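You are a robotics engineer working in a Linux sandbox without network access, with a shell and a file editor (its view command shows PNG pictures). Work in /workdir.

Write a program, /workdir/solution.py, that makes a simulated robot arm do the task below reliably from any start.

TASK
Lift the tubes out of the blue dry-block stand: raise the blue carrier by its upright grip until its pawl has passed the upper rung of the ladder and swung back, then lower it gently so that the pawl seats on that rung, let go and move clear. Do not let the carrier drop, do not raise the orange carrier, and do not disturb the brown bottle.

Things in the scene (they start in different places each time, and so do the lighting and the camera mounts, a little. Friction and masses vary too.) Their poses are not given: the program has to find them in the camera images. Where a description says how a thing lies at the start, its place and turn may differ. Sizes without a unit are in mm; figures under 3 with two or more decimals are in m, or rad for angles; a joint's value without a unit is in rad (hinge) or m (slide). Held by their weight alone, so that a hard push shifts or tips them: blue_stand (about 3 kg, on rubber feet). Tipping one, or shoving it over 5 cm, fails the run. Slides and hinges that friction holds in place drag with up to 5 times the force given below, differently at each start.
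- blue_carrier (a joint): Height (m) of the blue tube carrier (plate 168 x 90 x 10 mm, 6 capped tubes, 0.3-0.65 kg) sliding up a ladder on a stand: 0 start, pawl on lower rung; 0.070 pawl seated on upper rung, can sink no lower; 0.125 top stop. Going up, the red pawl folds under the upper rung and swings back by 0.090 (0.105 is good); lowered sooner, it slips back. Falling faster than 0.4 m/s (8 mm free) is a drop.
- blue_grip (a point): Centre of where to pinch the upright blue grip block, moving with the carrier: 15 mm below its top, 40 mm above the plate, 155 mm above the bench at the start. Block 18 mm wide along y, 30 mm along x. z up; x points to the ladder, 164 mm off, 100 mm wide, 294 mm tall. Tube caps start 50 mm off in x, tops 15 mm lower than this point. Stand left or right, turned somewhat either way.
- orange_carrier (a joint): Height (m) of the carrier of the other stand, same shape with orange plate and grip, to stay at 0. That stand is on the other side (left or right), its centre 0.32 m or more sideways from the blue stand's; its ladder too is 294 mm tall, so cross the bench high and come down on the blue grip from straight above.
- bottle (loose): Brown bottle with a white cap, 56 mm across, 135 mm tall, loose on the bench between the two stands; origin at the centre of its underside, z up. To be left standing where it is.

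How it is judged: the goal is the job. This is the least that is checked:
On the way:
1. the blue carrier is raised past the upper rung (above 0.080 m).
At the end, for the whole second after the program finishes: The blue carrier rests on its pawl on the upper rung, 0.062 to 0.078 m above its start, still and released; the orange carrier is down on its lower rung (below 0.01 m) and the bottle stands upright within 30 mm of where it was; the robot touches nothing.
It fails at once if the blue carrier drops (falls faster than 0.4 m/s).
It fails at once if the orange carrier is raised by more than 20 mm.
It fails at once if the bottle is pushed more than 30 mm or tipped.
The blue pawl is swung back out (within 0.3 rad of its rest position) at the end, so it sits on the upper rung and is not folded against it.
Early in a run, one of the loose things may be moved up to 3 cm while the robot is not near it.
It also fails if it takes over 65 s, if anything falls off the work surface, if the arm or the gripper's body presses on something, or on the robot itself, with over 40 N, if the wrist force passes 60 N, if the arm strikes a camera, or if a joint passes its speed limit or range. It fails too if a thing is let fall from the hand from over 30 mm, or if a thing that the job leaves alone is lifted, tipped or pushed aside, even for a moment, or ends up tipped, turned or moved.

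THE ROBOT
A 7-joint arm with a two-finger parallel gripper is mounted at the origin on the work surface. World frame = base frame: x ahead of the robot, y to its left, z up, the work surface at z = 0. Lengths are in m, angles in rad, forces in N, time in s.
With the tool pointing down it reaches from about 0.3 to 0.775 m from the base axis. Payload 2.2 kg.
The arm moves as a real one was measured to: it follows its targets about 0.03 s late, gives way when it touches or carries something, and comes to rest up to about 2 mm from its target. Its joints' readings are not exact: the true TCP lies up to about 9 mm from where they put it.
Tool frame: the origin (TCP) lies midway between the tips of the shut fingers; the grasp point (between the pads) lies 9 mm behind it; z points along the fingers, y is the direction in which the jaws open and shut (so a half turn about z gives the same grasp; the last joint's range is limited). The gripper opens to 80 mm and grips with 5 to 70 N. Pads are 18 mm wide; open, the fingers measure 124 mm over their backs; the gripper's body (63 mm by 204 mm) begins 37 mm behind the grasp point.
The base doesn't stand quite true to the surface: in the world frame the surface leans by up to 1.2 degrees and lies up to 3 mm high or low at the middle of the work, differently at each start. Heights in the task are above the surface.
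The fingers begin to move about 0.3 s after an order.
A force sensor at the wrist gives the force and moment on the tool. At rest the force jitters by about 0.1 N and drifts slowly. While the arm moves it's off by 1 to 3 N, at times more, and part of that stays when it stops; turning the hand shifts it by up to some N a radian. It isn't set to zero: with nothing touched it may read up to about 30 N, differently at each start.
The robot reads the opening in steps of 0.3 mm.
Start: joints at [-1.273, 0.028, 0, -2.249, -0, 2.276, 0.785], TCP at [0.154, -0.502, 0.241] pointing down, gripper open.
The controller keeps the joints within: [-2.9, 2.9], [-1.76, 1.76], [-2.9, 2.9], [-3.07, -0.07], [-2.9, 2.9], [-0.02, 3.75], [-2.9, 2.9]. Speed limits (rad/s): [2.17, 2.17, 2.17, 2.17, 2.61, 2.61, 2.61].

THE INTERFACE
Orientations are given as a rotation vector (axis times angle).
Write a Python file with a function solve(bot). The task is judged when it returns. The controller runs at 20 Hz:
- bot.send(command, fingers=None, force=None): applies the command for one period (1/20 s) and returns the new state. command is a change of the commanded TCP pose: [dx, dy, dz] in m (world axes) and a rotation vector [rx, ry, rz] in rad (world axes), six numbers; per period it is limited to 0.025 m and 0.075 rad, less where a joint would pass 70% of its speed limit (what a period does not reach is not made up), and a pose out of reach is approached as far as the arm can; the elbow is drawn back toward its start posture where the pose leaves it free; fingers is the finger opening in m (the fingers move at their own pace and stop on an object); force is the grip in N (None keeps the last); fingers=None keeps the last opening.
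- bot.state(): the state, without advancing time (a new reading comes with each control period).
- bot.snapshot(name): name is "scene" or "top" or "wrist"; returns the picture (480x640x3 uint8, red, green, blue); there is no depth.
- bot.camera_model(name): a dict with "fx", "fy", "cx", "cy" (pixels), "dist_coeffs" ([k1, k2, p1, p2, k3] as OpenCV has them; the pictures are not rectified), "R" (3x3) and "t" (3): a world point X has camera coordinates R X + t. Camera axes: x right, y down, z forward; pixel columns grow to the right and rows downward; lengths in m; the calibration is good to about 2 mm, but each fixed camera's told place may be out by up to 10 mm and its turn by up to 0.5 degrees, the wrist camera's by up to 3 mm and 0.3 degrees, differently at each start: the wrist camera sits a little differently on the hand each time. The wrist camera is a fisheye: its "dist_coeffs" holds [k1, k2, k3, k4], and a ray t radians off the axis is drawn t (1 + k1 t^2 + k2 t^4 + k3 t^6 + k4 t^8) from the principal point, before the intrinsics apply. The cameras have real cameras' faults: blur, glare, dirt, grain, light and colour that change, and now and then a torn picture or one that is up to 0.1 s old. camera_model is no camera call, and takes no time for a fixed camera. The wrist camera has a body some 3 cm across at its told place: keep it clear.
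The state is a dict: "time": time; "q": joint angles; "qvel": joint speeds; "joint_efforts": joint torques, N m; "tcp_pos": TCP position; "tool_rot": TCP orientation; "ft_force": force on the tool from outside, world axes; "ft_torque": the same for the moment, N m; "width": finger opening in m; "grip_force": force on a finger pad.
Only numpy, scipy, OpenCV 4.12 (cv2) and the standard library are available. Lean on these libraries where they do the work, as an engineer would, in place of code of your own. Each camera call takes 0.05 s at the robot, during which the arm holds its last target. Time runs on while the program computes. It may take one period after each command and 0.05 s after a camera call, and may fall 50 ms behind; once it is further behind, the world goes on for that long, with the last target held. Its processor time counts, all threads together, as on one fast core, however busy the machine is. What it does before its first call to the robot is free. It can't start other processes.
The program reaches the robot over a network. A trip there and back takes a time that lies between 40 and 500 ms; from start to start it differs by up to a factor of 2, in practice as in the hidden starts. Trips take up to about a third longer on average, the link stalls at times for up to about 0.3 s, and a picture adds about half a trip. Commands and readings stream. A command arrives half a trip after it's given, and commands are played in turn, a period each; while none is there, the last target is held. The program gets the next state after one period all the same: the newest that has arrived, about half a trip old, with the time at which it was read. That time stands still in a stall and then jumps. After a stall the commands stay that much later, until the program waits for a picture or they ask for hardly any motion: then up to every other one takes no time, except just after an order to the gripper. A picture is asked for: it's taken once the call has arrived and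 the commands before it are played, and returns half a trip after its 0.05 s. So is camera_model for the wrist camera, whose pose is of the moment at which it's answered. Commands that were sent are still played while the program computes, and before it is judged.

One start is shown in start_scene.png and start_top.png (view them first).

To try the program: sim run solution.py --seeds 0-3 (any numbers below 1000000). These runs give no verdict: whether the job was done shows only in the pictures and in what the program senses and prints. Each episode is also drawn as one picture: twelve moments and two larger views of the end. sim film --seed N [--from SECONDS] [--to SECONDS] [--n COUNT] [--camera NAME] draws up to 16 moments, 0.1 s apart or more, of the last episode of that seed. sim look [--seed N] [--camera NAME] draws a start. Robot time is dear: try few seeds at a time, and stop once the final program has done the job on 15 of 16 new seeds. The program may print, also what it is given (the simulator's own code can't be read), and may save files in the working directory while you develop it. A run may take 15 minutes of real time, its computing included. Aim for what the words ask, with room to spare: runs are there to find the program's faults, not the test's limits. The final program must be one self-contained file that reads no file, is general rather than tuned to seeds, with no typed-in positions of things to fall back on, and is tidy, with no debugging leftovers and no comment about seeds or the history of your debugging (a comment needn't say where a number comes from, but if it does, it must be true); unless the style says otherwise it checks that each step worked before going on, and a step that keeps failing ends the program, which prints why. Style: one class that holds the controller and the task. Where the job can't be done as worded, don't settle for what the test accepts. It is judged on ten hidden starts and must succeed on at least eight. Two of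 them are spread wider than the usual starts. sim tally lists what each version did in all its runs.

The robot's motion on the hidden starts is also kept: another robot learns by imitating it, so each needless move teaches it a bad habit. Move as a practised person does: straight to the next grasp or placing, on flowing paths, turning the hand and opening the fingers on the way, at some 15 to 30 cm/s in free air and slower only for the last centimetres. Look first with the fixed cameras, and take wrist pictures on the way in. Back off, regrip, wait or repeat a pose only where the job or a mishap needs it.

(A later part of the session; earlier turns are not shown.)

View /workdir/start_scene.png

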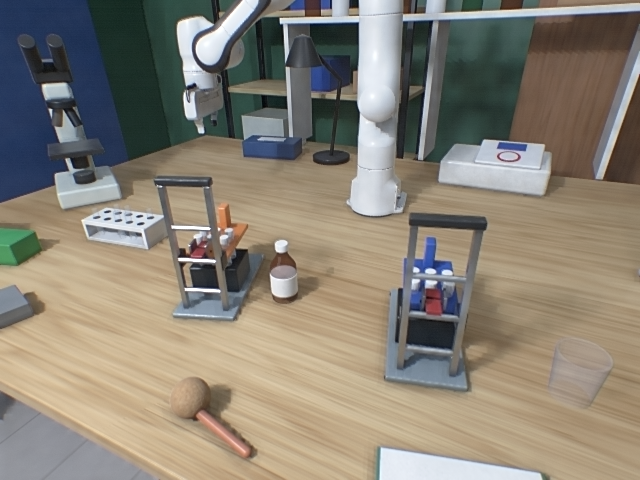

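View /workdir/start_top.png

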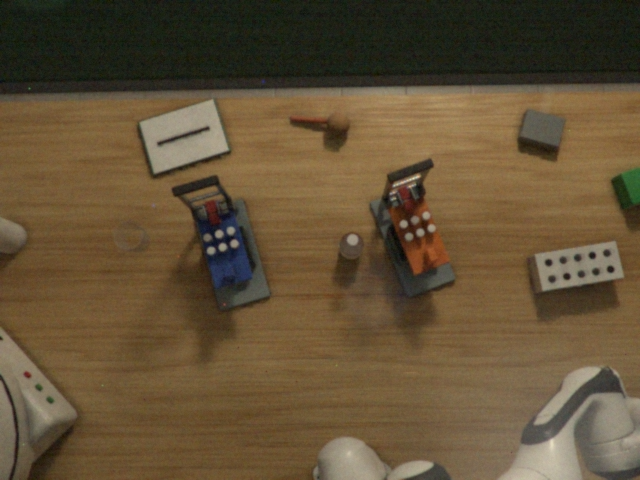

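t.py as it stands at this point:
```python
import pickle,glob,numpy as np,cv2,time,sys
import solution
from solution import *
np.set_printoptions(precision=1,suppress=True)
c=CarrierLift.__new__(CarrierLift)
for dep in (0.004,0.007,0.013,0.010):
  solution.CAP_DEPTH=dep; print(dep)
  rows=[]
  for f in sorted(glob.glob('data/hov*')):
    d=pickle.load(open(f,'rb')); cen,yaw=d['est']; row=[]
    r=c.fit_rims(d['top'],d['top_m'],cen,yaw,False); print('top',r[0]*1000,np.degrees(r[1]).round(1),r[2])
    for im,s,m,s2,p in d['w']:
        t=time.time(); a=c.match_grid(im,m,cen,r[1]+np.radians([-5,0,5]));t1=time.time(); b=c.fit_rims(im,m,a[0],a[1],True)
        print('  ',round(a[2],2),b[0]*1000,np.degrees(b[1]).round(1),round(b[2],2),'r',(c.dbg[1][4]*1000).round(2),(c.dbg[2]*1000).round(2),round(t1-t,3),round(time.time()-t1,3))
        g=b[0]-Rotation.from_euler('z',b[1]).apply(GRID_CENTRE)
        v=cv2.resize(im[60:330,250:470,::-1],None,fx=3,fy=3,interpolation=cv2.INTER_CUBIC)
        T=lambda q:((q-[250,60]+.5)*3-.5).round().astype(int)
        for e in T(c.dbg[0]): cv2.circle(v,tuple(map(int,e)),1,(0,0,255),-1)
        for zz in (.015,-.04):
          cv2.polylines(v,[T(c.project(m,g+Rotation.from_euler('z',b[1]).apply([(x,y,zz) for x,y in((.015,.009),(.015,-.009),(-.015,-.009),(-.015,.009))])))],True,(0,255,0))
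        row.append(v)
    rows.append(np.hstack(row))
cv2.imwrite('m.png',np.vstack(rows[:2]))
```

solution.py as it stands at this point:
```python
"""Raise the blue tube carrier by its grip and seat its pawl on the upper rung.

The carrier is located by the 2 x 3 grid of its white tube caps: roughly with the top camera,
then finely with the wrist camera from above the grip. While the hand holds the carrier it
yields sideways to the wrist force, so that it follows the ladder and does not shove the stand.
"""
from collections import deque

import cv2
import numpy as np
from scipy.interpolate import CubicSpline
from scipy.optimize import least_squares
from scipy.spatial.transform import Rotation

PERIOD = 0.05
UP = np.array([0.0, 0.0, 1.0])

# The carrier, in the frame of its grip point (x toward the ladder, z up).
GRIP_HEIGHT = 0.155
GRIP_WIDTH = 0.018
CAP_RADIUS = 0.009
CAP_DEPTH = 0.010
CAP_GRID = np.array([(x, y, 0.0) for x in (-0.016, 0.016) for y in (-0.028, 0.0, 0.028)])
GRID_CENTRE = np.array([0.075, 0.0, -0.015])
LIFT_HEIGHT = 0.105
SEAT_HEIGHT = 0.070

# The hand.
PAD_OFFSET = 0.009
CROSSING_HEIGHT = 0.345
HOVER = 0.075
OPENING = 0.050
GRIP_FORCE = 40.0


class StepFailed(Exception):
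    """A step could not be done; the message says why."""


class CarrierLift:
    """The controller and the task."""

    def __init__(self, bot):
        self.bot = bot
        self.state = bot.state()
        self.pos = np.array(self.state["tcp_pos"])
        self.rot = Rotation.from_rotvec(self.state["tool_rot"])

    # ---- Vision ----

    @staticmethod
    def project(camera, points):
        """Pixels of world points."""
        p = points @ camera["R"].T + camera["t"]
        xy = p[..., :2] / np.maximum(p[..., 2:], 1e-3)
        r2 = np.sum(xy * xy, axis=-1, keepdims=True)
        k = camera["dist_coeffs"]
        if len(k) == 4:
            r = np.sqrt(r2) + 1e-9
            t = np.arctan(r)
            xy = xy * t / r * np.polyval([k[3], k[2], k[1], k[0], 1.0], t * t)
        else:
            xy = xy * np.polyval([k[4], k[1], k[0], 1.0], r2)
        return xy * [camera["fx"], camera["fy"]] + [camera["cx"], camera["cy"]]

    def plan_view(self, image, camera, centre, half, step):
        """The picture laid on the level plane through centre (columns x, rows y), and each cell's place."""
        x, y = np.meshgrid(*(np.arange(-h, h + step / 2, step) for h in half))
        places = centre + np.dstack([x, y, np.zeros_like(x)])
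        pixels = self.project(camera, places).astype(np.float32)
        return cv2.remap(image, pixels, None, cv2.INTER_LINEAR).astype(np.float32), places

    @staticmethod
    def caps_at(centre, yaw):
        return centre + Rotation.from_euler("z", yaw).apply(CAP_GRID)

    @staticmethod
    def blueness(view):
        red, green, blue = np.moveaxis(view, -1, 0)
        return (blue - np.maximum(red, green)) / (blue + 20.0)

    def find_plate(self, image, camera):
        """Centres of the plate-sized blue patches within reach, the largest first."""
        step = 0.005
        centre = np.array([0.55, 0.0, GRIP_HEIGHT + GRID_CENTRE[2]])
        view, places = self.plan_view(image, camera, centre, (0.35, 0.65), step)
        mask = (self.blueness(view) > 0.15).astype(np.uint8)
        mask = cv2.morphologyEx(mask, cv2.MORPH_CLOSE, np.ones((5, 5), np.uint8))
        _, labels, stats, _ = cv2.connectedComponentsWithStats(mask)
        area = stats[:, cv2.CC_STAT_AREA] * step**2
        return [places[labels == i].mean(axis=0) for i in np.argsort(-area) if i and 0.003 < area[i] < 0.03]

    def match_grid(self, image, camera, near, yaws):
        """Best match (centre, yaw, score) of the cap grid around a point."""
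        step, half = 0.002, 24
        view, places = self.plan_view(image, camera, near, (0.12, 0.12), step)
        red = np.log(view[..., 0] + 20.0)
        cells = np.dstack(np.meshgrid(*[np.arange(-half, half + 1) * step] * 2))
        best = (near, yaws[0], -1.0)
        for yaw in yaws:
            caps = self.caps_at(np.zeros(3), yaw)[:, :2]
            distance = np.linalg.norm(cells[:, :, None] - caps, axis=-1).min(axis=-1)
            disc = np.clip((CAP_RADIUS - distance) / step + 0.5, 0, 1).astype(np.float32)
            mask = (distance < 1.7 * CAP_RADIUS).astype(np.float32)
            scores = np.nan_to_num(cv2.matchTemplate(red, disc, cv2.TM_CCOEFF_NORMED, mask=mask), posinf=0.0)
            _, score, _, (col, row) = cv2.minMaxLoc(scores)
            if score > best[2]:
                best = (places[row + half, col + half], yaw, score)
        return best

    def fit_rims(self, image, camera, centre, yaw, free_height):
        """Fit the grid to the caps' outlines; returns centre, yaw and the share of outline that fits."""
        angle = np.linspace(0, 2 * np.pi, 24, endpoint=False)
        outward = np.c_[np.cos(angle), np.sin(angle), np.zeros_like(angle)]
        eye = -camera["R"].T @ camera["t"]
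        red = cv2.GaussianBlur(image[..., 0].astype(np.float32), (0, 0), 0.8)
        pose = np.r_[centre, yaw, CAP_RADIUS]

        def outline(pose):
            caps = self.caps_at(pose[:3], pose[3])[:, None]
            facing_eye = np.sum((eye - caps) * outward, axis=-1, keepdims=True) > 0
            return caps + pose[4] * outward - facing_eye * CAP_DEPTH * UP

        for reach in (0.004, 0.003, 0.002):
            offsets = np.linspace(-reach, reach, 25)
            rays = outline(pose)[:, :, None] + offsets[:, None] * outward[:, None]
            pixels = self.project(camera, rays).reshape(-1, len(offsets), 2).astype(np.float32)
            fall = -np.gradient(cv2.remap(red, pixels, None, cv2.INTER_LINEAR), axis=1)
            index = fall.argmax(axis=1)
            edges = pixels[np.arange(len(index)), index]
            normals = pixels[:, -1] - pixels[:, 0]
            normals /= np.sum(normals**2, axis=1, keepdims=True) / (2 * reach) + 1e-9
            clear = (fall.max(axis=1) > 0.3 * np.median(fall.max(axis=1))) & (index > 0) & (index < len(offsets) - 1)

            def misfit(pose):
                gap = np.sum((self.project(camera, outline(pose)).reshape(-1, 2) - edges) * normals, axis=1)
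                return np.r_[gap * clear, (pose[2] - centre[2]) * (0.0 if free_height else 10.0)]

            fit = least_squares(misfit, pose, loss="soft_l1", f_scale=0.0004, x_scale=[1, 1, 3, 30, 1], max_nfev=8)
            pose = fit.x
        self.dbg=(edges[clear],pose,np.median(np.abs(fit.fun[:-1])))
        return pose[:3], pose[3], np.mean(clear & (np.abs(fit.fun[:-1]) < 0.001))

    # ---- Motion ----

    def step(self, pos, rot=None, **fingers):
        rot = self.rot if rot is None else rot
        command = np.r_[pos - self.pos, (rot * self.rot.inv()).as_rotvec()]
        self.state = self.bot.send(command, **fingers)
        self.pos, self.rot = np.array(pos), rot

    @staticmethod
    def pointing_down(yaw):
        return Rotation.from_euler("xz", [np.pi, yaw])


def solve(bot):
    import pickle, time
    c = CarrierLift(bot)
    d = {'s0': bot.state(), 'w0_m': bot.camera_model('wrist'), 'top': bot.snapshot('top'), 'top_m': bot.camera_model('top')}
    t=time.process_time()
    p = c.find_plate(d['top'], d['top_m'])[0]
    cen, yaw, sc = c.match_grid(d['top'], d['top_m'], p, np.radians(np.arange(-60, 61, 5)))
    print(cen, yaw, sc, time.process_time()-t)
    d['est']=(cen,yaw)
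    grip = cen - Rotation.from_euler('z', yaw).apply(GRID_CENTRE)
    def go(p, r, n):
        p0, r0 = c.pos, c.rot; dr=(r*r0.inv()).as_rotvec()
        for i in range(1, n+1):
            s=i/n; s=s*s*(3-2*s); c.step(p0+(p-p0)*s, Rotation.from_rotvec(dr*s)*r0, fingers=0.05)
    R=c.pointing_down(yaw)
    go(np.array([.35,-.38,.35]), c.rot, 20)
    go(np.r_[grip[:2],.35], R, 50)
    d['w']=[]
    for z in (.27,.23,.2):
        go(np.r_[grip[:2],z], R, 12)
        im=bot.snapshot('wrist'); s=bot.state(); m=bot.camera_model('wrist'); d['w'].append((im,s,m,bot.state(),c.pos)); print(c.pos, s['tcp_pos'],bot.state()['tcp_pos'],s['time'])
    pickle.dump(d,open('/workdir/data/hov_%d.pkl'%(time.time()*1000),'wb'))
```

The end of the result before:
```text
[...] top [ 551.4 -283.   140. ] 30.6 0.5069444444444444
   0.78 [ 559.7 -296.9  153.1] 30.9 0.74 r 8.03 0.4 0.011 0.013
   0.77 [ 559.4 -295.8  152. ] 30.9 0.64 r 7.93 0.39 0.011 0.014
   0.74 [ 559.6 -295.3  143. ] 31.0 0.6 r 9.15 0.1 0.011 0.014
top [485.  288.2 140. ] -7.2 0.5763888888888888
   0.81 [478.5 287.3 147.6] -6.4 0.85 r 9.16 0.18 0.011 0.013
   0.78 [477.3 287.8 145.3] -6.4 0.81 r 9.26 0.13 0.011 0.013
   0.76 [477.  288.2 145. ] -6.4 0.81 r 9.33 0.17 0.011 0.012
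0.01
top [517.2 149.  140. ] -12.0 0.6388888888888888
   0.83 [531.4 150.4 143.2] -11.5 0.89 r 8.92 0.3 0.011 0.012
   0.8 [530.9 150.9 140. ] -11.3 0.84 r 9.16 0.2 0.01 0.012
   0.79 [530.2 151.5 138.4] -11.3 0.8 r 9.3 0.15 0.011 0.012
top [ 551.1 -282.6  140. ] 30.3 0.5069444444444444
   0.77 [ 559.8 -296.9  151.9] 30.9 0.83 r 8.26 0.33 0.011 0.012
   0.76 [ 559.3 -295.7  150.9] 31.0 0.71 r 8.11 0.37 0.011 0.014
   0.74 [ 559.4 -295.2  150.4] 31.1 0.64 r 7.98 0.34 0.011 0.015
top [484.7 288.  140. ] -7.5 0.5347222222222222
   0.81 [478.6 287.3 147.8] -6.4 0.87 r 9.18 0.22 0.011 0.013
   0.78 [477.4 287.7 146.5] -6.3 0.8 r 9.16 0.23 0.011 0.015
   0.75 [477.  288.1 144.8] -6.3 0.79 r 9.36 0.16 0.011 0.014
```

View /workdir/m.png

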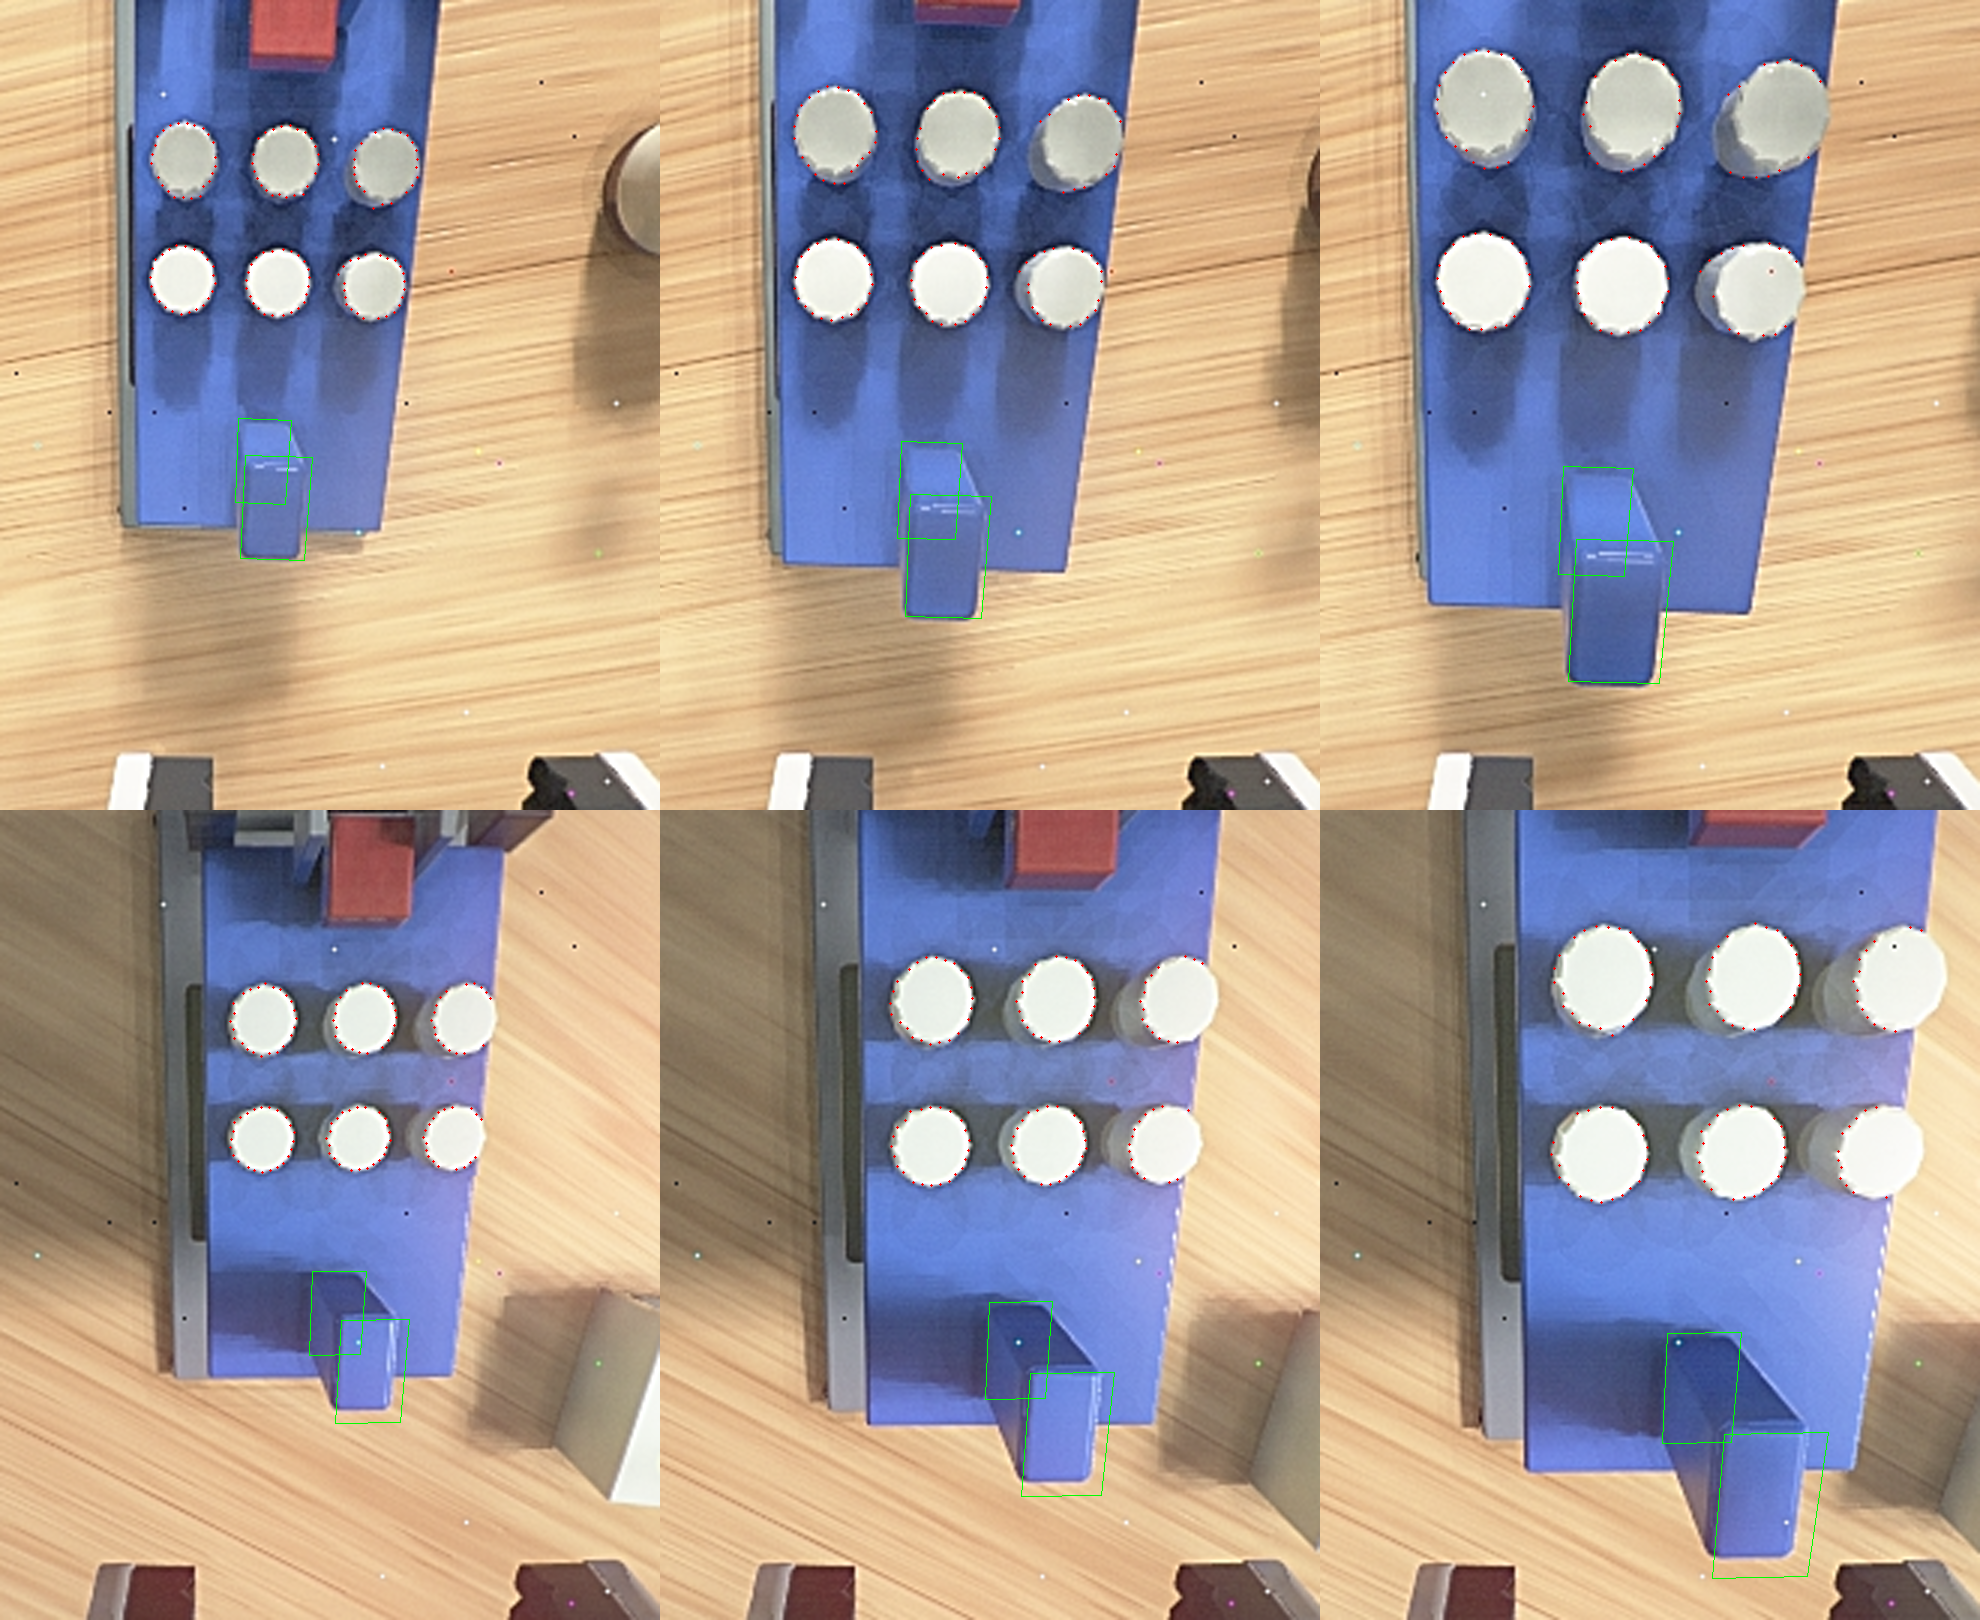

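```bash
cd /workdir; python3 - <<'E'
s=open('solution.py').read()
a=s.index('    def fit_rims'); b=s.index('    # ---- Motion')
s=s[:a]+'''    def fit_rims(self, image, camera, centre, yaw):
        """Fit the grid to the caps' outlines; returns centre, yaw and the share of the outline that fits.

        On the side that faces the camera the light decides whether a cap's upper or lower rim
        shows as its edge, so each edge point is matched to the nearer of the two.
        """
        angle = np.linspace(0, 2 * np.pi, 24, endpoint=False)
        outward = np.tile(np.c_[np.cos(angle), np.sin(angle), np.zeros_like(angle)], (len(CAP_GRID), 1))
        eye = -camera["R"].T @ camera["t"]
        red = cv2.GaussianBlur(image[..., 0].astype(np.float32), (0, 0), 0.8)
        along = np.linspace(0, 1, 33)[:, None]

        def rims(pose, margin=0.0):
            caps = np.repeat(self.caps_at(pose[:3], pose[3]), len(angle), axis=0)
            facing = np.sum((eye - caps) * outward, axis=1, keepdims=True) > 0
            upper = caps + (CAP_RADIUS - margin) * outward
            lower = caps + (CAP_RADIUS + margin) * outward - facing * CAP_DEPTH * UP
            return self.project(camera, np.stack([upper, lower]))

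        pose = np.r_[centre, yaw]
        for margin in (0.004, 0.003, 0.002):
            inner = rims(pose, margin)[0]
            normal = rims(pose, -margin)[0] - inner
            normal /= np.linalg.norm(normal, axis=1, keepdims=True)
            length = np.sum((rims(pose, margin)[1] - inner) * normal, axis=1, keepdims=True)
            rays = (inner[:, None] + along * (length * normal)[:, None]).astype(np.float32)
            fall = -np.gradient(cv2.remap(red, rays, None, cv2.INTER_LINEAR), axis=1) / length
            index, strength = fall.argmax(axis=1), fall.max(axis=1)
            edges = rays[np.arange(len(index)), index]
            clear = (strength > 0.3 * np.median(strength)) & (index > 0) & (index < len(along) - 1)

            def misfit(pose):
                upper, lower = np.sum((rims(pose) - edges) * normal, axis=-1)
                return np.where(np.abs(upper) < np.abs(lower), upper, lower) * clear

            fit = least_squares(misfit, pose, loss="soft_l1", f_scale=0.4, x_scale=[1, 1, 3, 30], max_nfev=8)
            pose = fit.x
        self.dbg=(edges[clear],np.r_[pose,0],np.median(np.abs(fit.fun))/1000)
        return pose[:3], pose[3], np.mean(clear & (np.abs(fit.fun) < 1.0))

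'''+s[b:]
s=s.replace("CAP_RADIUS = 0.009\nCAP_DEPTH = 0.010","CAP_RADIUS = 0.0092\nCAP_DEPTH = 0.014")
open('solution.py','w').write(s)
t=open('t.py').read().replace(",False)",")").replace(",True)\n",")\n").replace("(0.004,0.007,0.013,0.010)","(0.012,0.016,0.014)")
open('t.py','w').write(t)
E
python3 t.py
```

View /workdir/m.png

```text
0.012
top [520.2 150.2 117.5] -12.0 0.8819444444444444
   0.83 [531.5 150.4 141.5] -11.4 1.0 r 0.0 0.17 0.012 0.013
   0.8 [530.9 150.9 140.3] -11.3 0.95 r 0.0 0.22 0.011 0.014
   0.78 [530.1 151.6 139.6] -11.4 0.88 r 0.0 0.29 0.011 0.012
top [ 555.7 -288.9  110.5] 30.3 0.8194444444444444
   0.77 [ 560.1 -297.3  144.8] 30.8 0.92 r 0.0 0.25 0.01 0.012
   0.76 [ 559.7 -296.1  143.4] 30.9 0.83 r 0.0 0.36 0.011 0.012
   0.74 [ 559.8 -295.5  143.6] 31.0 0.71 r 0.0 0.37 0.01 0.013
top [485.5 288.9 132.4] -7.2 0.8680555555555556
   0.82 [478.4 287.3 147.8] -6.5 0.96 r 0.0 0.18 0.01 0.011
   0.79 [477.3 287.7 146.1] -6.4 0.88 r 0.0 0.22 0.011 0.012
   0.76 [477.  288.1 145.9] -6.3 0.85 r 0.0 0.21 0.01 0.012
0.016
top [520.2 150.3 116.3] -12.0 0.8611111111111112
   0.83 [531.4 150.3 141.6] -11.4 0.99 r 0.0 0.2 0.01 0.012
   0.8 [530.9 150.9 140.3] -11.5 0.92 r 0.0 0.26 0.011 0.012
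   0.78 [530.2 151.5 139.6] -11.5 0.86 r 0.0 0.31 0.011 0.012
top [ 555.3 -288.5  112.1] 30.7 0.8125
   0.78 [ 560.1 -297.3  145. ] 30.8 0.92 r 0.0 0.25 0.011 0.012
   0.76 [ 559.7 -296.1  143.2] 31.0 0.85 r 0.0 0.29 0.011 0.013
   0.73 [ 559.8 -295.6  143.3] 31.0 0.74 r 0.0 0.37 0.011 0.012
top [488.4 292.8 114. ] -7.2 0.8958333333333334
   0.82 [478.4 287.4 148.2] -6.5 0.95 r 0.0 0.2 0.011 0.014
   0.79 [477.3 287.7 146.4] -6.5 0.92 r 0.0 0.21 0.011 0.014
   0.76 [476.9 288.1 146.2] -6.5 0.85 r 0.0 0.27 0.011 0.013
0.014
top [518.6 149.6 126.9] -12.3 0.8888888888888888
   0.82 [531.5 150.4 141.2] -11.4 1.0 r 0.0 0.19 0.012 0.013
   0.79 [530.9 150.9 140.2] -11.5 0.92 r 0.0 0.23 0.011 0.013
   0.78 [530.2 151.6 139.4] -11.4 0.89 r 0.0 0.32 0.012 0.013
top [ 554.  -286.9  118.1] 30.6 0.8055555555555556
   0.77 [ 560.1 -297.3  144.8] 30.9 0.92 r 0.0 0.27 0.011 0.014
   0.76 [ 559.7 -296.1  143.3] 30.9 0.82 r 0.0 0.35 0.013 0.014
   0.74 [ 559.8 -295.5  143.5] 30.9 0.72 r 0.0 0.39 0.011 0.014
top [486.2 289.8 127.8] -7.1 0.8541666666666666
   0.82 [478.4 287.4 148.1] -6.6 0.96 r 0.0 0.16 0.011 0.013
   0.79 [477.3 287.7 146.4] -6.4 0.91 r 0.0 0.22 0.011 0.013
   0.76 [476.9 288.1 146.1] -6.4 0.85 r 0.0 0.22 0.011 0.013
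```

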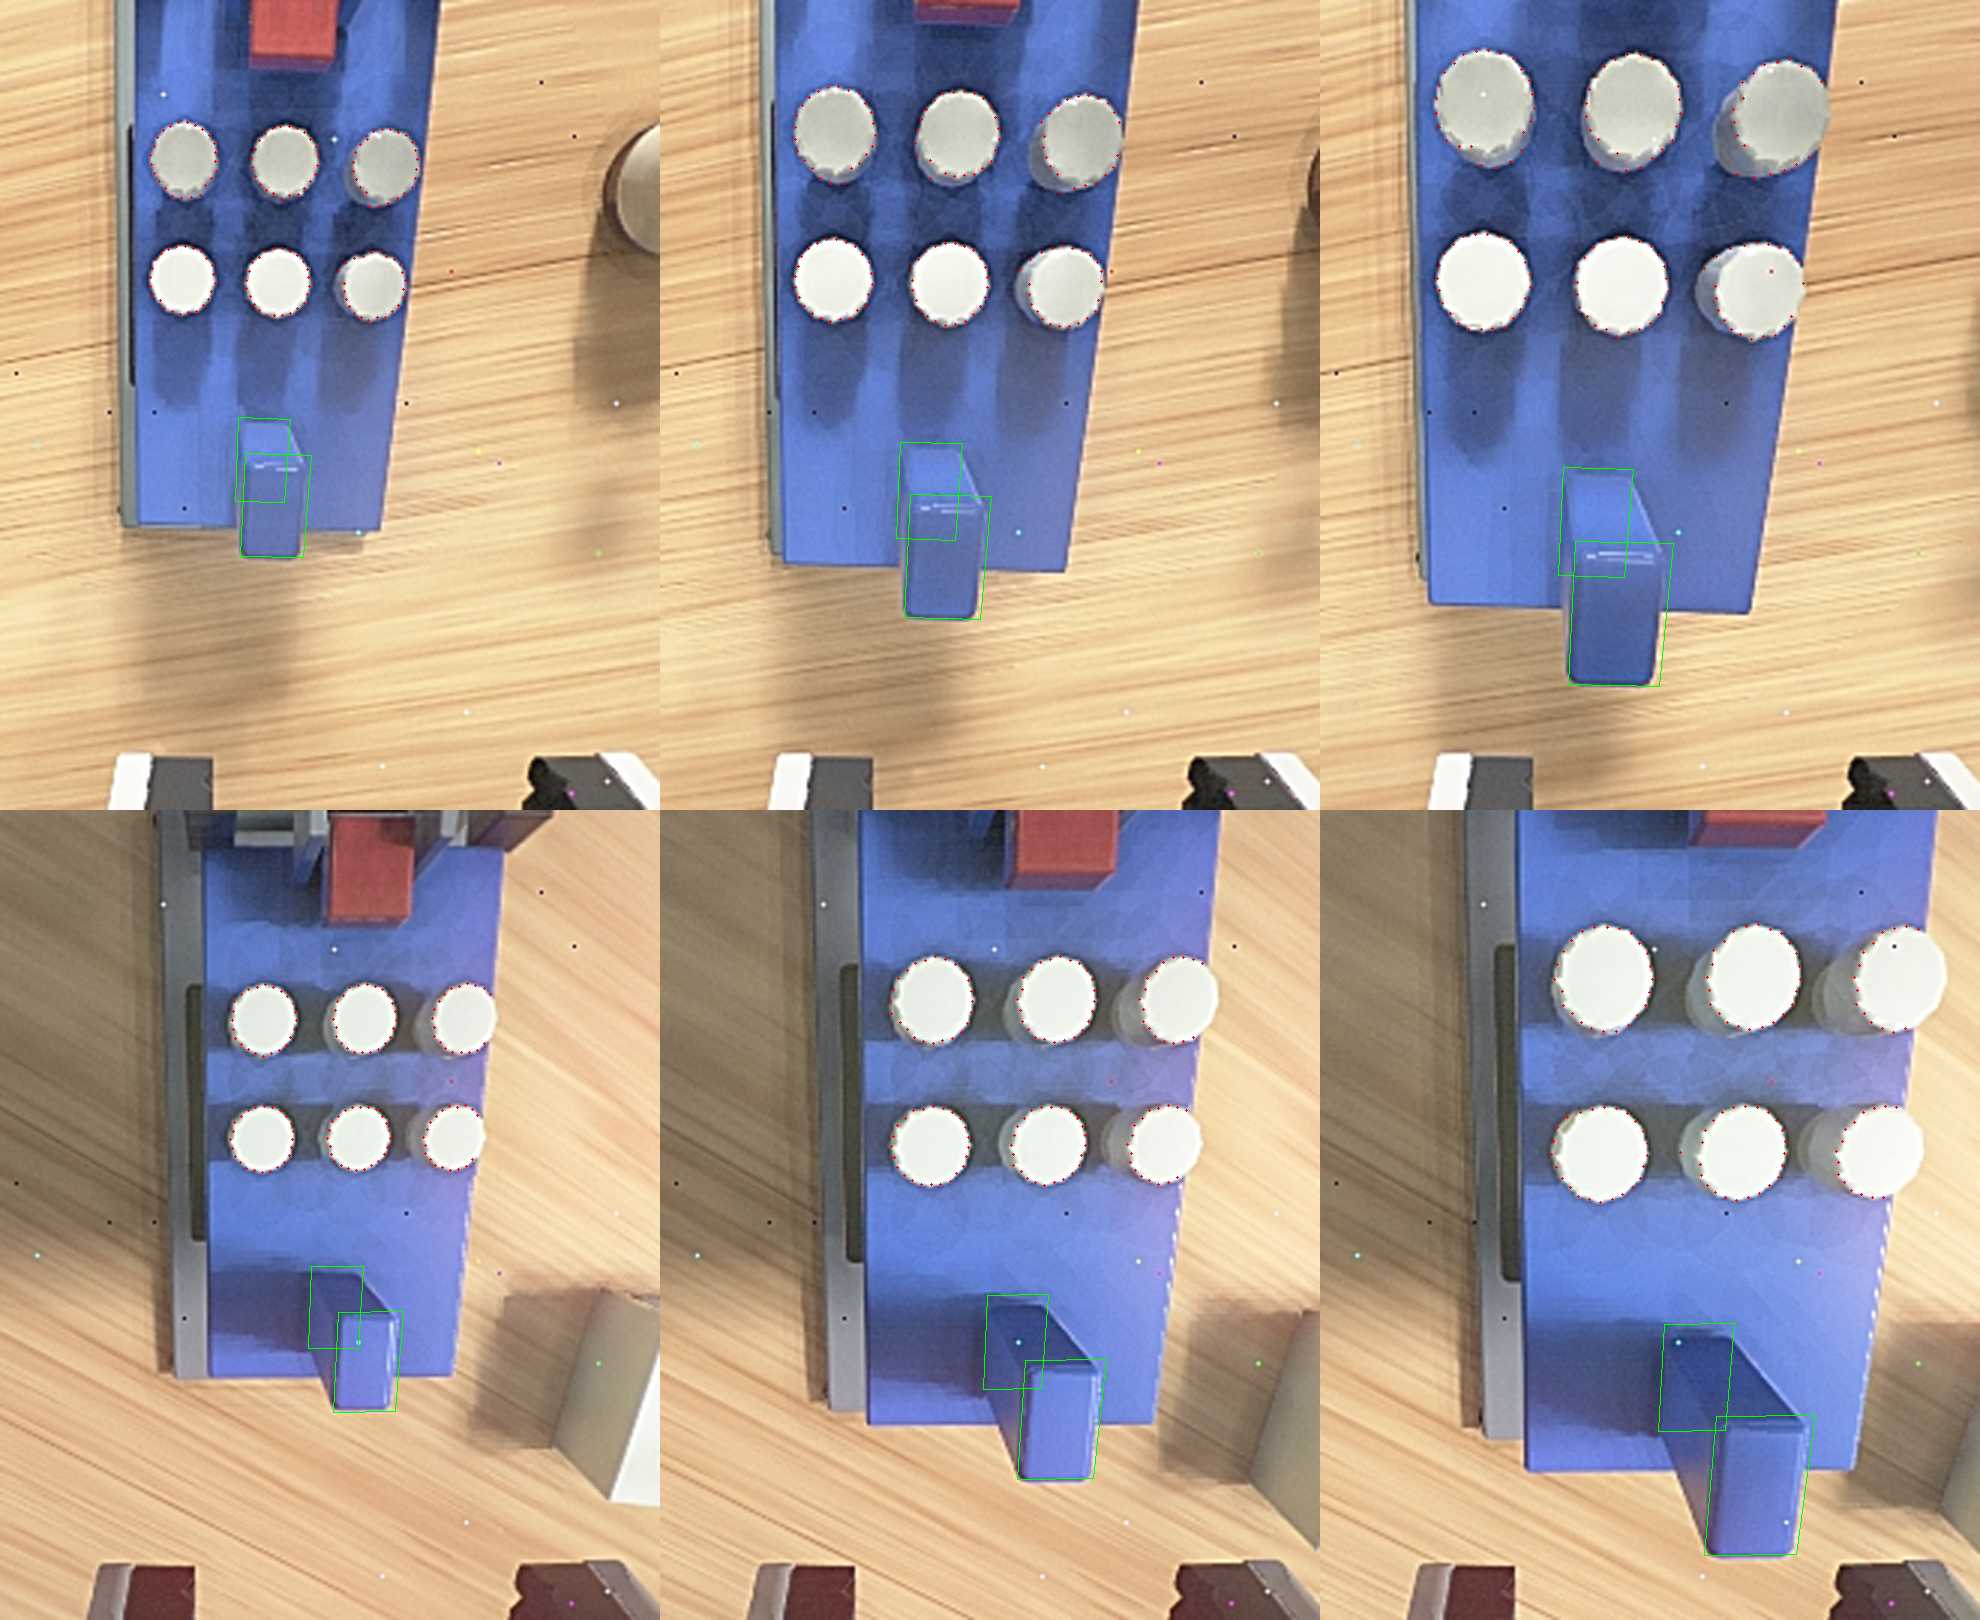

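```bash
cd /workdir; cat > solution.py <<'E'
"""Raise the blue tube carrier by its grip and seat its pawl on the upper rung.

The carrier is located by the 2 x 3 grid of its white tube caps: roughly with the top camera,
then finely with the wrist camera from above the grip. While the hand holds the carrier it
yields sideways to the wrist force, so that it follows the ladder and does not shove the stand.
"""
import cv2
import numpy as np
from scipy.optimize import least_squares
from scipy.spatial.transform import Rotation

PERIOD = 0.05
UP = np.array([0.0, 0.0, 1.0])
LEVEL = np.array([1.0, 1.0, 0.0])
ATTEMPTS = 3

# The carrier, in the frame of its grip point (x toward the ladder, z up).
GRIP_HEIGHT = 0.155
GRIP_WIDTH = 0.018
GRID_CENTRE = np.array([0.075, 0.0, -0.015])
CAP_GRID = np.array([(x, y, 0.0) for x in (-0.016, 0.016) for y in (-0.028, 0.0, 0.028)])
CAP_RADIUS = 0.0092
CAP_DEPTH = 0.014

# Heights of the carrier above its start.
LIFT_HEIGHT = 0.106
PAWL_FREE_HEIGHT = 0.097
SEAT_HEIGHT = 0.070
SEAT_TOLERANCE = 0.008

# The hand.
PAD_OFFSET = 0.009        # from the grasp point to the TCP
CROSSING_HEIGHT = 0.345   # fingertips clear of the ladders
MIN_RADIUS = 0.36         # least distance from the base axis while crossing
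HOVER = 0.085             # TCP above the grip point for wrist pictures
OPENING = 0.050
GRIP_FORCE = 40.0
YIELD_RATE = 0.0004       # m/s per N of side force
YIELD_DEADBAND = 2.0
SEAT_FORCE = 1.5          # upward force on the hand that shows the rung bears the carrier
FORCE_LIMIT = 25.0


class StepFailed(Exception):
    """A step could not be done; the message says why."""


class CarrierLift:
    """The controller and the task."""

    def __init__(self, bot):
        self.bot = bot
        self.state = bot.state()
        self.pos = np.array(self.state["tcp_pos"])
        self.rot = Rotation.from_rotvec(self.state["tool_rot"])
        self.tare = np.array(self.state["ft_force"])
        self.holding = False
        self.start_z = None

        # The wrist camera's model, re-expressed in the tool frame.
        camera = bot.camera_model("wrist")
        self.mount = dict(camera, R=camera["R"] @ self.rot.as_matrix(), t=camera["R"] @ self.pos + camera["t"])

    # ---- Vision ----

    @staticmethod
    def project(camera, points):
        """Pixels of world points, for the fisheye (4 coefficients) or a fixed camera (5)."""
        p = points @ camera["R"].T + camera["t"]
        xy = p[..., :2] / np.maximum(p[..., 2:], 1e-3)
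        k = np.asarray(camera["dist_coeffs"], float)
        if len(k) == 4:
            xy = cv2.fisheye.distortPoints(xy.reshape(-1, 1, 2), np.eye(3), k).reshape(xy.shape)
        else:
            rays = cv2.convertPointsToHomogeneous(xy.reshape(-1, 2))
            xy = cv2.projectPoints(rays, np.zeros(3), np.zeros(3), np.eye(3), k)[0].reshape(xy.shape)
        return xy * [camera["fx"], camera["fy"]] + [camera["cx"], camera["cy"]]

    @staticmethod
    def caps_at(centre, yaw):
        return centre + Rotation.from_euler("z", yaw).apply(CAP_GRID)

    def plan_view(self, image, camera, centre, half, cell):
        """The picture laid on the level plane through centre, and the world point of each cell."""
        x, y = np.meshgrid(*(np.arange(-h, h + cell / 2, cell) for h in half))
        places = centre + np.dstack([x, y, np.zeros_like(x)])
        pixels = self.project(camera, places).astype(np.float32)
        return cv2.remap(image, pixels, None, cv2.INTER_LINEAR).astype(np.float32), places

    def blue_patches(self, image, camera):
        """Centres of the plate-sized blue patches within the arm's reach, the largest first."""
        cell = 0.006
        middle = np.array([0.55, 0.0, GRIP_HEIGHT + GRID_CENTRE[2]])
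        view, places = self.plan_view(image, camera, middle, (0.35, 0.65), cell)
        red, green, blue = cv2.split(view)
        mask = (blue - np.maximum(red, green) > 0.15 * (blue + 20.0)).astype(np.uint8)
        mask = cv2.morphologyEx(mask, cv2.MORPH_CLOSE, np.ones((5, 5), np.uint8))
        _, labels, stats, _ = cv2.connectedComponentsWithStats(mask)
        area = stats[:, cv2.CC_STAT_AREA] * cell**2
        return [places[labels == i].mean(axis=0) for i in np.argsort(-area) if i and 0.003 < area[i] < 0.04]

    def match_grid(self, image, camera, near, yaws):
        """Best match (centre, yaw, correlation) of the cap grid within 7 cm of a point."""
        cell, half = 0.002, 24
        view, places = self.plan_view(image, camera, near, (0.12, 0.12), cell)
        red = np.log(view[..., 0] + 20.0)
        cells = np.dstack(np.meshgrid(*[np.arange(-half, half + 1) * cell] * 2))
        best = (near, yaws[0], -1.0)
        for yaw in yaws:
            distance = np.linalg.norm(cells[:, :, None] - self.caps_at(0.0, yaw)[:, :2], axis=-1).min(axis=-1)
            discs = np.clip((CAP_RADIUS - distance) / cell + 0.5, 0, 1).astype(np.float32)
            mask = (distance < 1.7 * CAP_RADIUS).astype(np.float32)
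            scores = cv2.matchTemplate(red, discs, cv2.TM_CCOEFF_NORMED, mask=mask)
            _, score, _, (col, row) = cv2.minMaxLoc(np.where(np.abs(scores) <= 1, scores, 0))
            if score > best[2]:
                best = (places[row + half, col + half], yaw, score)
        return best

    def fit_rims(self, image, camera, centre, yaw):
        """Fit the grid to the caps' outlines; returns centre, yaw and the share of the outline that fits.

        On the side that faces the camera the light decides whether a cap's upper or lower rim
        shows as its edge, so each edge point is matched to the nearer of the two.
        """
        angle = np.linspace(0, 2 * np.pi, 24, endpoint=False)
        outward = np.tile(np.c_[np.cos(angle), np.sin(angle), np.zeros_like(angle)], (len(CAP_GRID), 1))
        eye = -camera["R"].T @ camera["t"]
        red = cv2.GaussianBlur(image[..., 0].astype(np.float32), (0, 0), 0.8)
        along = np.linspace(0, 1, 33)[:, None]

        def rims(pose, margin=0.0):
            caps = np.repeat(self.caps_at(pose[:3], pose[3]), len(angle), axis=0)
            facing = np.sum((eye - caps) * outward, axis=1, keepdims=True) > 0
            upper = caps + (CAP_RADIUS - margin) * outward
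            lower = caps + (CAP_RADIUS + margin) * outward - facing * CAP_DEPTH * UP
            return self.project(camera, np.stack([upper, lower]))

        pose = np.r_[centre, yaw]
        for margin in (0.004, 0.003, 0.002):
            inner, outer = rims(pose, margin)
            normal = rims(pose, -margin)[0] - inner
            normal /= np.linalg.norm(normal, axis=1, keepdims=True)
            length = np.sum((outer - inner) * normal, axis=1, keepdims=True)
            rays = (inner[:, None] + along * (length * normal)[:, None]).astype(np.float32)
            fall = -np.gradient(cv2.remap(red, rays, None, cv2.INTER_LINEAR), axis=1) / length
            index, strength = fall.argmax(axis=1), fall.max(axis=1)
            edges = rays[np.arange(len(index)), index]
            clear = (strength > 0.3 * np.median(strength)) & (index > 0) & (index < len(along) - 1)

            def misfit(pose):
                upper, lower = np.sum((rims(pose) - edges) * normal, axis=-1)
                return np.where(np.abs(upper) < np.abs(lower), upper, lower) * clear

            fit = least_squares(misfit, pose, loss="soft_l1", f_scale=0.4, x_scale=[1, 1, 3, 30], max_nfev=8)
            pose = fit.x
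        return pose[:3], pose[3], np.mean(clear & (np.abs(fit.fun) < 1.0))

    def locate_from_top(self):
        """Rough grip point and yaw of the blue carrier."""
        camera = self.bot.camera_model("top")
        for _ in range(2 * ATTEMPTS):
            image = self.bot.snapshot("top")
            for patch in self.blue_patches(image, camera)[:3]:
                centre, yaw, score = self.match_grid(image, camera, patch, np.radians(np.arange(-70, 71, 5)))
                if score > 0.55:
                    return centre - Rotation.from_euler("z", yaw).apply(GRID_CENTRE), yaw
        raise StepFailed("the top camera does not show the blue carrier")

    def locate_from_wrist(self, grip, yaw):
        """Exact grip point and yaw, given rough ones; the hand must be above the grip."""
        expected = grip + Rotation.from_euler("z", yaw).apply(GRID_CENTRE)
        for _ in range(2 * ATTEMPTS):
            image = self.bot.snapshot("wrist")
            self.state = self.bot.state()
            turn = self.mount["R"] @ Rotation.from_rotvec(self.state["tool_rot"]).as_matrix().T
            camera = dict(self.mount, R=turn, t=self.mount["t"] - turn @ self.pos)
            centre, seen_yaw, score = self.match_grid(image, camera, expected, yaw + np.radians([-10, -5, 0, 5, 10]))
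            centre, seen_yaw, share = self.fit_rims(image, camera, centre, seen_yaw)
            if score > 0.55 and share > 0.6 and abs(centre[2] - expected[2]) < 0.025:
                return centre - Rotation.from_euler("z", seen_yaw).apply(GRID_CENTRE), seen_yaw
        raise StepFailed("the wrist camera does not show the tube caps where they should be")

    # ---- Motion ----

    @staticmethod
    def ease(time, duration, ramp=None):
        """Progress from 0 to 1 over a duration, at constant speed between two smooth ramps."""
        ramp = min(ramp or duration, duration / 2)

        def run_up(t):
            t = max(t, 0.0)
            return (t - ramp / np.pi * np.sin(np.pi * t / ramp)) / 2 if t < ramp else t - ramp / 2

        return (run_up(time) - run_up(time - duration + ramp)) / (duration - ramp)

    @staticmethod
    def ticks(duration):
        return PERIOD * np.arange(1, np.ceil(duration / PERIOD) + 1)

    @staticmethod
    def pointing_down(yaw):
        return Rotation.from_euler("xz", [np.pi, yaw])

    @staticmethod
    def turned(start, end, share):
        return Rotation.from_rotvec(share * (end * start.inv()).as_rotvec()) * start

    def force(self):
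        return self.state["ft_force"] - self.tare

    def rise(self):
        """Height of the held carrier above its start."""
        return self.state["tcp_pos"][2] - self.start_z

    def step(self, pos=None, rot=None, **gripper):
        """Command a pose for one period; with the carrier in hand, also yield to the side force."""
        pos = self.pos if pos is None else pos
        rot = self.rot if rot is None else rot
        if self.holding:
            side = self.force() * LEVEL
            size = np.linalg.norm(side)
            if size > YIELD_DEADBAND:
                pos = pos + side / size * min(size - YIELD_DEADBAND, 10.0) * YIELD_RATE * PERIOD
        self.state = self.bot.send(np.r_[pos - self.pos, (rot * self.rot.inv()).as_rotvec()], **gripper)
        self.pos, self.rot = pos, rot

    def wait_for(self, condition, timeout):
        """Hold the pose until the condition is true; returns whether it became so."""
        for _ in self.ticks(timeout):
            if condition():
                return True
            self.step()
        return condition()

    def move_vertically(self, z, duration, stop=lambda: False):
        """Go to a height; returns False if stop() cut the move short."""
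        z0 = self.pos[2]
        for t in self.ticks(duration):
            if stop():
                return False
            self.step(np.r_[self.pos[:2], z0 + (z - z0) * self.ease(t, duration)])
        return True

    # ---- The task ----

    def cross_to(self, grip, yaw):
        """Rise, cross above the ladders and sink to the hover pose, in one overlapping movement."""
        start, start_rot, end_rot = self.pos, self.rot, self.pointing_down(yaw)
        way = (grip - start) * LEVEL
        middle = (start + way / 2) * LEVEL
        bow = middle / np.linalg.norm(middle) * max(MIN_RADIUS - np.linalg.norm(middle), 0.0)
        travel = max(np.linalg.norm(way) / 0.28 + 0.6, 1.6)
        sink_from, sink = travel - 0.45, 0.95
        for t in self.ticks(sink_from + sink):
            s = self.ease(t, travel, 0.6)
            z = (CROSSING_HEIGHT - start[2]) * self.ease(t, 0.95)
            z += (grip[2] + HOVER - CROSSING_HEIGHT) * self.ease(t - sink_from, sink)
            rot = self.turned(start_rot, end_rot, self.ease(t, travel, 0.6))
            self.step(start + s * way + 4 * s * (1 - s) * bow + z * UP, rot, fingers=OPENING)

    def pinch(self, grip, yaw):
        """Come down on the grip and close on it; returns whether the block is between the pads."""
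        start, start_rot, end_rot = self.pos, self.rot, self.pointing_down(yaw)
        way = grip - PAD_OFFSET * UP - start
        self.tare = self.state["ft_force"]
        duration = 1.2
        for t in self.ticks(duration):
            if self.force()[2] > 10.0:
                return False
            across = self.ease(t, 0.55 * duration)
            pos = start + way * (across * LEVEL + self.ease(t, duration) * UP)
            fingers = 0.0 if t > duration - 0.2 else OPENING
            self.step(pos, self.turned(start_rot, end_rot, across), fingers=fingers, force=GRIP_FORCE)

        # The last readings before the pads touch give the sensor's zero and the starting height.
        for _ in self.ticks(3.0):
            if self.state["width"] > GRIP_WIDTH + 0.014:
                self.tare = self.state["ft_force"]
            else:
                self.holding = True
            self.start_z = self.state["tcp_pos"][2]
            if self.gripped():
                return True
            self.step()
        return False

    def gripped(self):
        return abs(self.state["width"] - GRIP_WIDTH) < 0.004 and self.state["grip_force"] > 0.5 * GRIP_FORCE

    def grasp(self, grip, yaw):
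        """Look from the hover pose and take hold of the grip; returns where it was."""
        for _ in range(ATTEMPTS):
            grip, yaw = self.locate_from_wrist(grip, yaw)
            if self.pinch(grip, yaw):
                return grip, yaw
            self.let_go(grip)
        raise StepFailed("the fingers do not close on the grip block")

    def lift(self, base):
        """Raise the carrier until the pawl is free of the upper rung; returns whether it got there."""
        def blocked():
            return np.linalg.norm(self.force()) > FORCE_LIMIT

        return (self.move_vertically(base + LIFT_HEIGHT, 1.4, blocked)
                and self.wait_for(lambda: self.rise() > PAWL_FREE_HEIGHT, 1.5) and self.gripped())

    def set_down(self, z, lowest):
        """Lower to z, then creep on until the weight is off the hand; returns whether that happened."""
        self.move_vertically(z, 0.7 + 8.0 * abs(self.pos[2] - z))
        while self.force()[2] < SEAT_FORCE:
            if self.pos[2] < lowest:
                return self.wait_for(lambda: self.force()[2] >= SEAT_FORCE, 0.8)
            self.step(self.pos - 0.005 * PERIOD * UP)
        return True

    def raise_and_seat(self):
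        """Put the pawl on the upper rung; if that keeps failing, put the carrier back down."""
        base = self.pos[2]
        seat = base + SEAT_HEIGHT
        for _ in range(ATTEMPTS):
            if not self.lift(base):
                break
            if self.set_down(seat, seat - SEAT_TOLERANCE) and abs(self.rise() - SEAT_HEIGHT) < SEAT_TOLERANCE:
                return True
        return False

    def let_go(self, grip):
        """Open the fingers and rise to the hover pose above a grip point."""
        self.holding = False
        self.step(fingers=OPENING)
        if not self.wait_for(lambda: self.state["width"] > GRIP_WIDTH + 0.004, 3.0):
            raise StepFailed("the fingers do not open")
        self.move_vertically(grip[2] + HOVER, 1.0)

    def run(self):
        grip, yaw = self.locate_from_top()
        self.cross_to(grip, yaw)
        grip, yaw = self.grasp(grip, yaw)
        if not self.raise_and_seat():
            raise StepFailed("the pawl does not seat on the upper rung")
        raised = grip + SEAT_HEIGHT * UP
        self.let_go(raised)
        height = self.locate_from_wrist(raised, yaw)[0][2] - grip[2]
        if abs(height - SEAT_HEIGHT) > SEAT_TOLERANCE:
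            raise StepFailed(f"the carrier rests {1000 * height:.0f} mm above its start")
        print(f"Done: the carrier rests {1000 * height:.0f} mm above its start.")


def solve(bot):
    try:
        CarrierLift(bot).run()
    except StepFailed as reason:
        print(f"Stopped: {reason}.")
E
cat > wrap.txt <<'E'


_solve = solve
def solve(bot):
    import pickle, time
    log=[]; pics=[]; ev=[]
    class B:
        def state(s): return bot.state()
        def camera_model(s,n):
            m=bot.camera_model(n); pics.append((n+'_m',m,None)); return m
        def snapshot(s,n):
            im=bot.snapshot(n); pics.append((n,im,bot.state())); return im
        def send(s,c,**k):
            st=bot.send(c,**k); log.append((np.array(c),k,st)); return st
    def spy(name):
        f=getattr(CarrierLift,name)
        def g(self,*a,**k):
            r=f(self,*a,**k); ev.append((name,len(log),a if name in('fit_rims',) else None,r,np.array(self.tare)))
            with np.printoptions(precision=4,suppress=True): print(name,round(self.state['time'],2),r)
            return r
        setattr(CarrierLift,name,g)
    saved=dict(CarrierLift.__dict__)
    names='match_grid fit_rims pinch lift set_down let_go'.split()
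    for n in names: spy(n)
    try: _solve(B())
    finally:
        for n in names: setattr(CarrierLift,n,saved[n])
        fn='/workdir/data/run_%d.pkl'%(time.time()*1000); print(fn)
        pickle.dump((log,pics,ev),open(fn,'wb'))
E
cat > t.py <<'E'
import pickle,glob,numpy as np,cv2,time
from solution import *
c=CarrierLift.__new__(CarrierLift)
d=pickle.load(open(sorted(glob.glob('data/hov*'))[0],'rb'));m=d['top_m'];im=d['top']
t=time.process_time(); ps=c.blue_patches(im,m); t1=time.process_time()
print(len(ps),c.match_grid(im,m,ps[0],np.radians(np.arange(-70,71,5))),t1-t,time.process_time()-t1)
im,s,m,_,_=d['w'][1];t=time.process_time();a=c.match_grid(im,m,d['est'][0],d['est'][1]+np.radians([-10,-5,0,5,10]));print(c.fit_rims(im,m,a[0],a[1]),time.process_time()-t)
print([round(c.ease(t,1,.3),3) for t in np.arange(-.1,1.2,.1)])
E
python3 t.py; cat solution.py wrap.txt > dev.py; sim run dev.py --seeds 1-2
```

```text
1 (array([0.5168496 , 0.14821636, 0.14      ]), np.float64(-0.17453292519943295), 0.8914067149162292) 0.01493017799999996 0.09641987200000002
(array([0.53085252, 0.1509253 , 0.1405435 ]), np.float64(-0.19914413960531255), np.float64(0.9583333333333334)) 0.030290615000000187
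[np.float64(0.0), np.float64(0.0), np.float64(0.012), np.float64(0.084), np.float64(0.214), np.float64(0.357), np.float64(0.5), np.float64(0.643), np.float64(0.786), np.float64(0.916), np.float64(0.988), np.float64(1.0), np.float64(1.0)]
seed 1: ran (11.07 s, 0.12 s of it while the program computed)
  peaks (forces smoothed over 0.04 s; joint_speed as a share of its limit): {'wrist_N': 7.55, 'joint_speed': 0.34}
  printed:
    match_grid 0.0 (array([ 0.5496, -0.2805,  0.14  ]), np.float64(0.5235987755982988), 0.7518535256385803)
    match_grid 3.35 (array([ 0.5596, -0.2965,  0.14  ]), np.float64(0.5235987755982988), 0.7880508303642273)
    fit_rims 3.35 (array([ 0.5595, -0.296 ,  0.1439]), np.float64(0.5398980283109653), np.float64(0.8194444444444444))
    pinch 5.27 True
    lift 6.66 True
    set_down 7.72 True
    let_go 9.29 None
    match_grid 9.69 (array([ 0.5595, -0.296 ,  0.2139]), np.float64(0.5398980283109653), 0.7930475473403931)
    fit_rims 9.69 (array([ 0.5597, -0.2953,  0.2133]), np.float64(0.5374652064255495), np.float64(0.9236111111111112))
    Done: the carrier rests 69 mm above its start.
    /workdir/data/run_1799219307450.pkl
seed 2: ran (13.98 s, 0.1 s of it while the program computed)
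  peaks (forces smoothed over 0.04 s; joint_speed as a share of its limit): {'wrist_N': 9.64, 'joint_speed': 0.35}
  printed:
    match_grid 0.0 (array([0.485 , 0.2862, 0.14  ]), np.float64(-0.08726646259971647), 0.7524234652519226)
    match_grid 5.34 (array([0.477 , 0.2882, 0.14  ]), np.float64(-0.08726646259971647), 0.7893969416618347)
    fit_rims 5.34 (array([0.4771, 0.2879, 0.1467]), np.float64(-0.1157133043107602), np.float64(0.9375))
    pinch 7.32 True
    lift 8.87 True
    set_down 10.18 True
    let_go 11.93 None
    match_grid 12.54 (array([0.4771, 0.2859, 0.2167]), np.float64(-0.1157133043107602), 0.7679566144943237)
    fit_rims 12.54 (array([0.4762, 0.2864, 0.2168]), np.float64(-0.11524563436233691), np.float64(0.9166666666666666))
    Done: the carrier rests 70 mm above its start.
    /workdir/data/run_1799219308726.pkl
seed 1 drawn, picture: /workdir/pics/film_8_1.png
seed 2 drawn, picture: /workdir/pics/film_8_2.png
2 run
```

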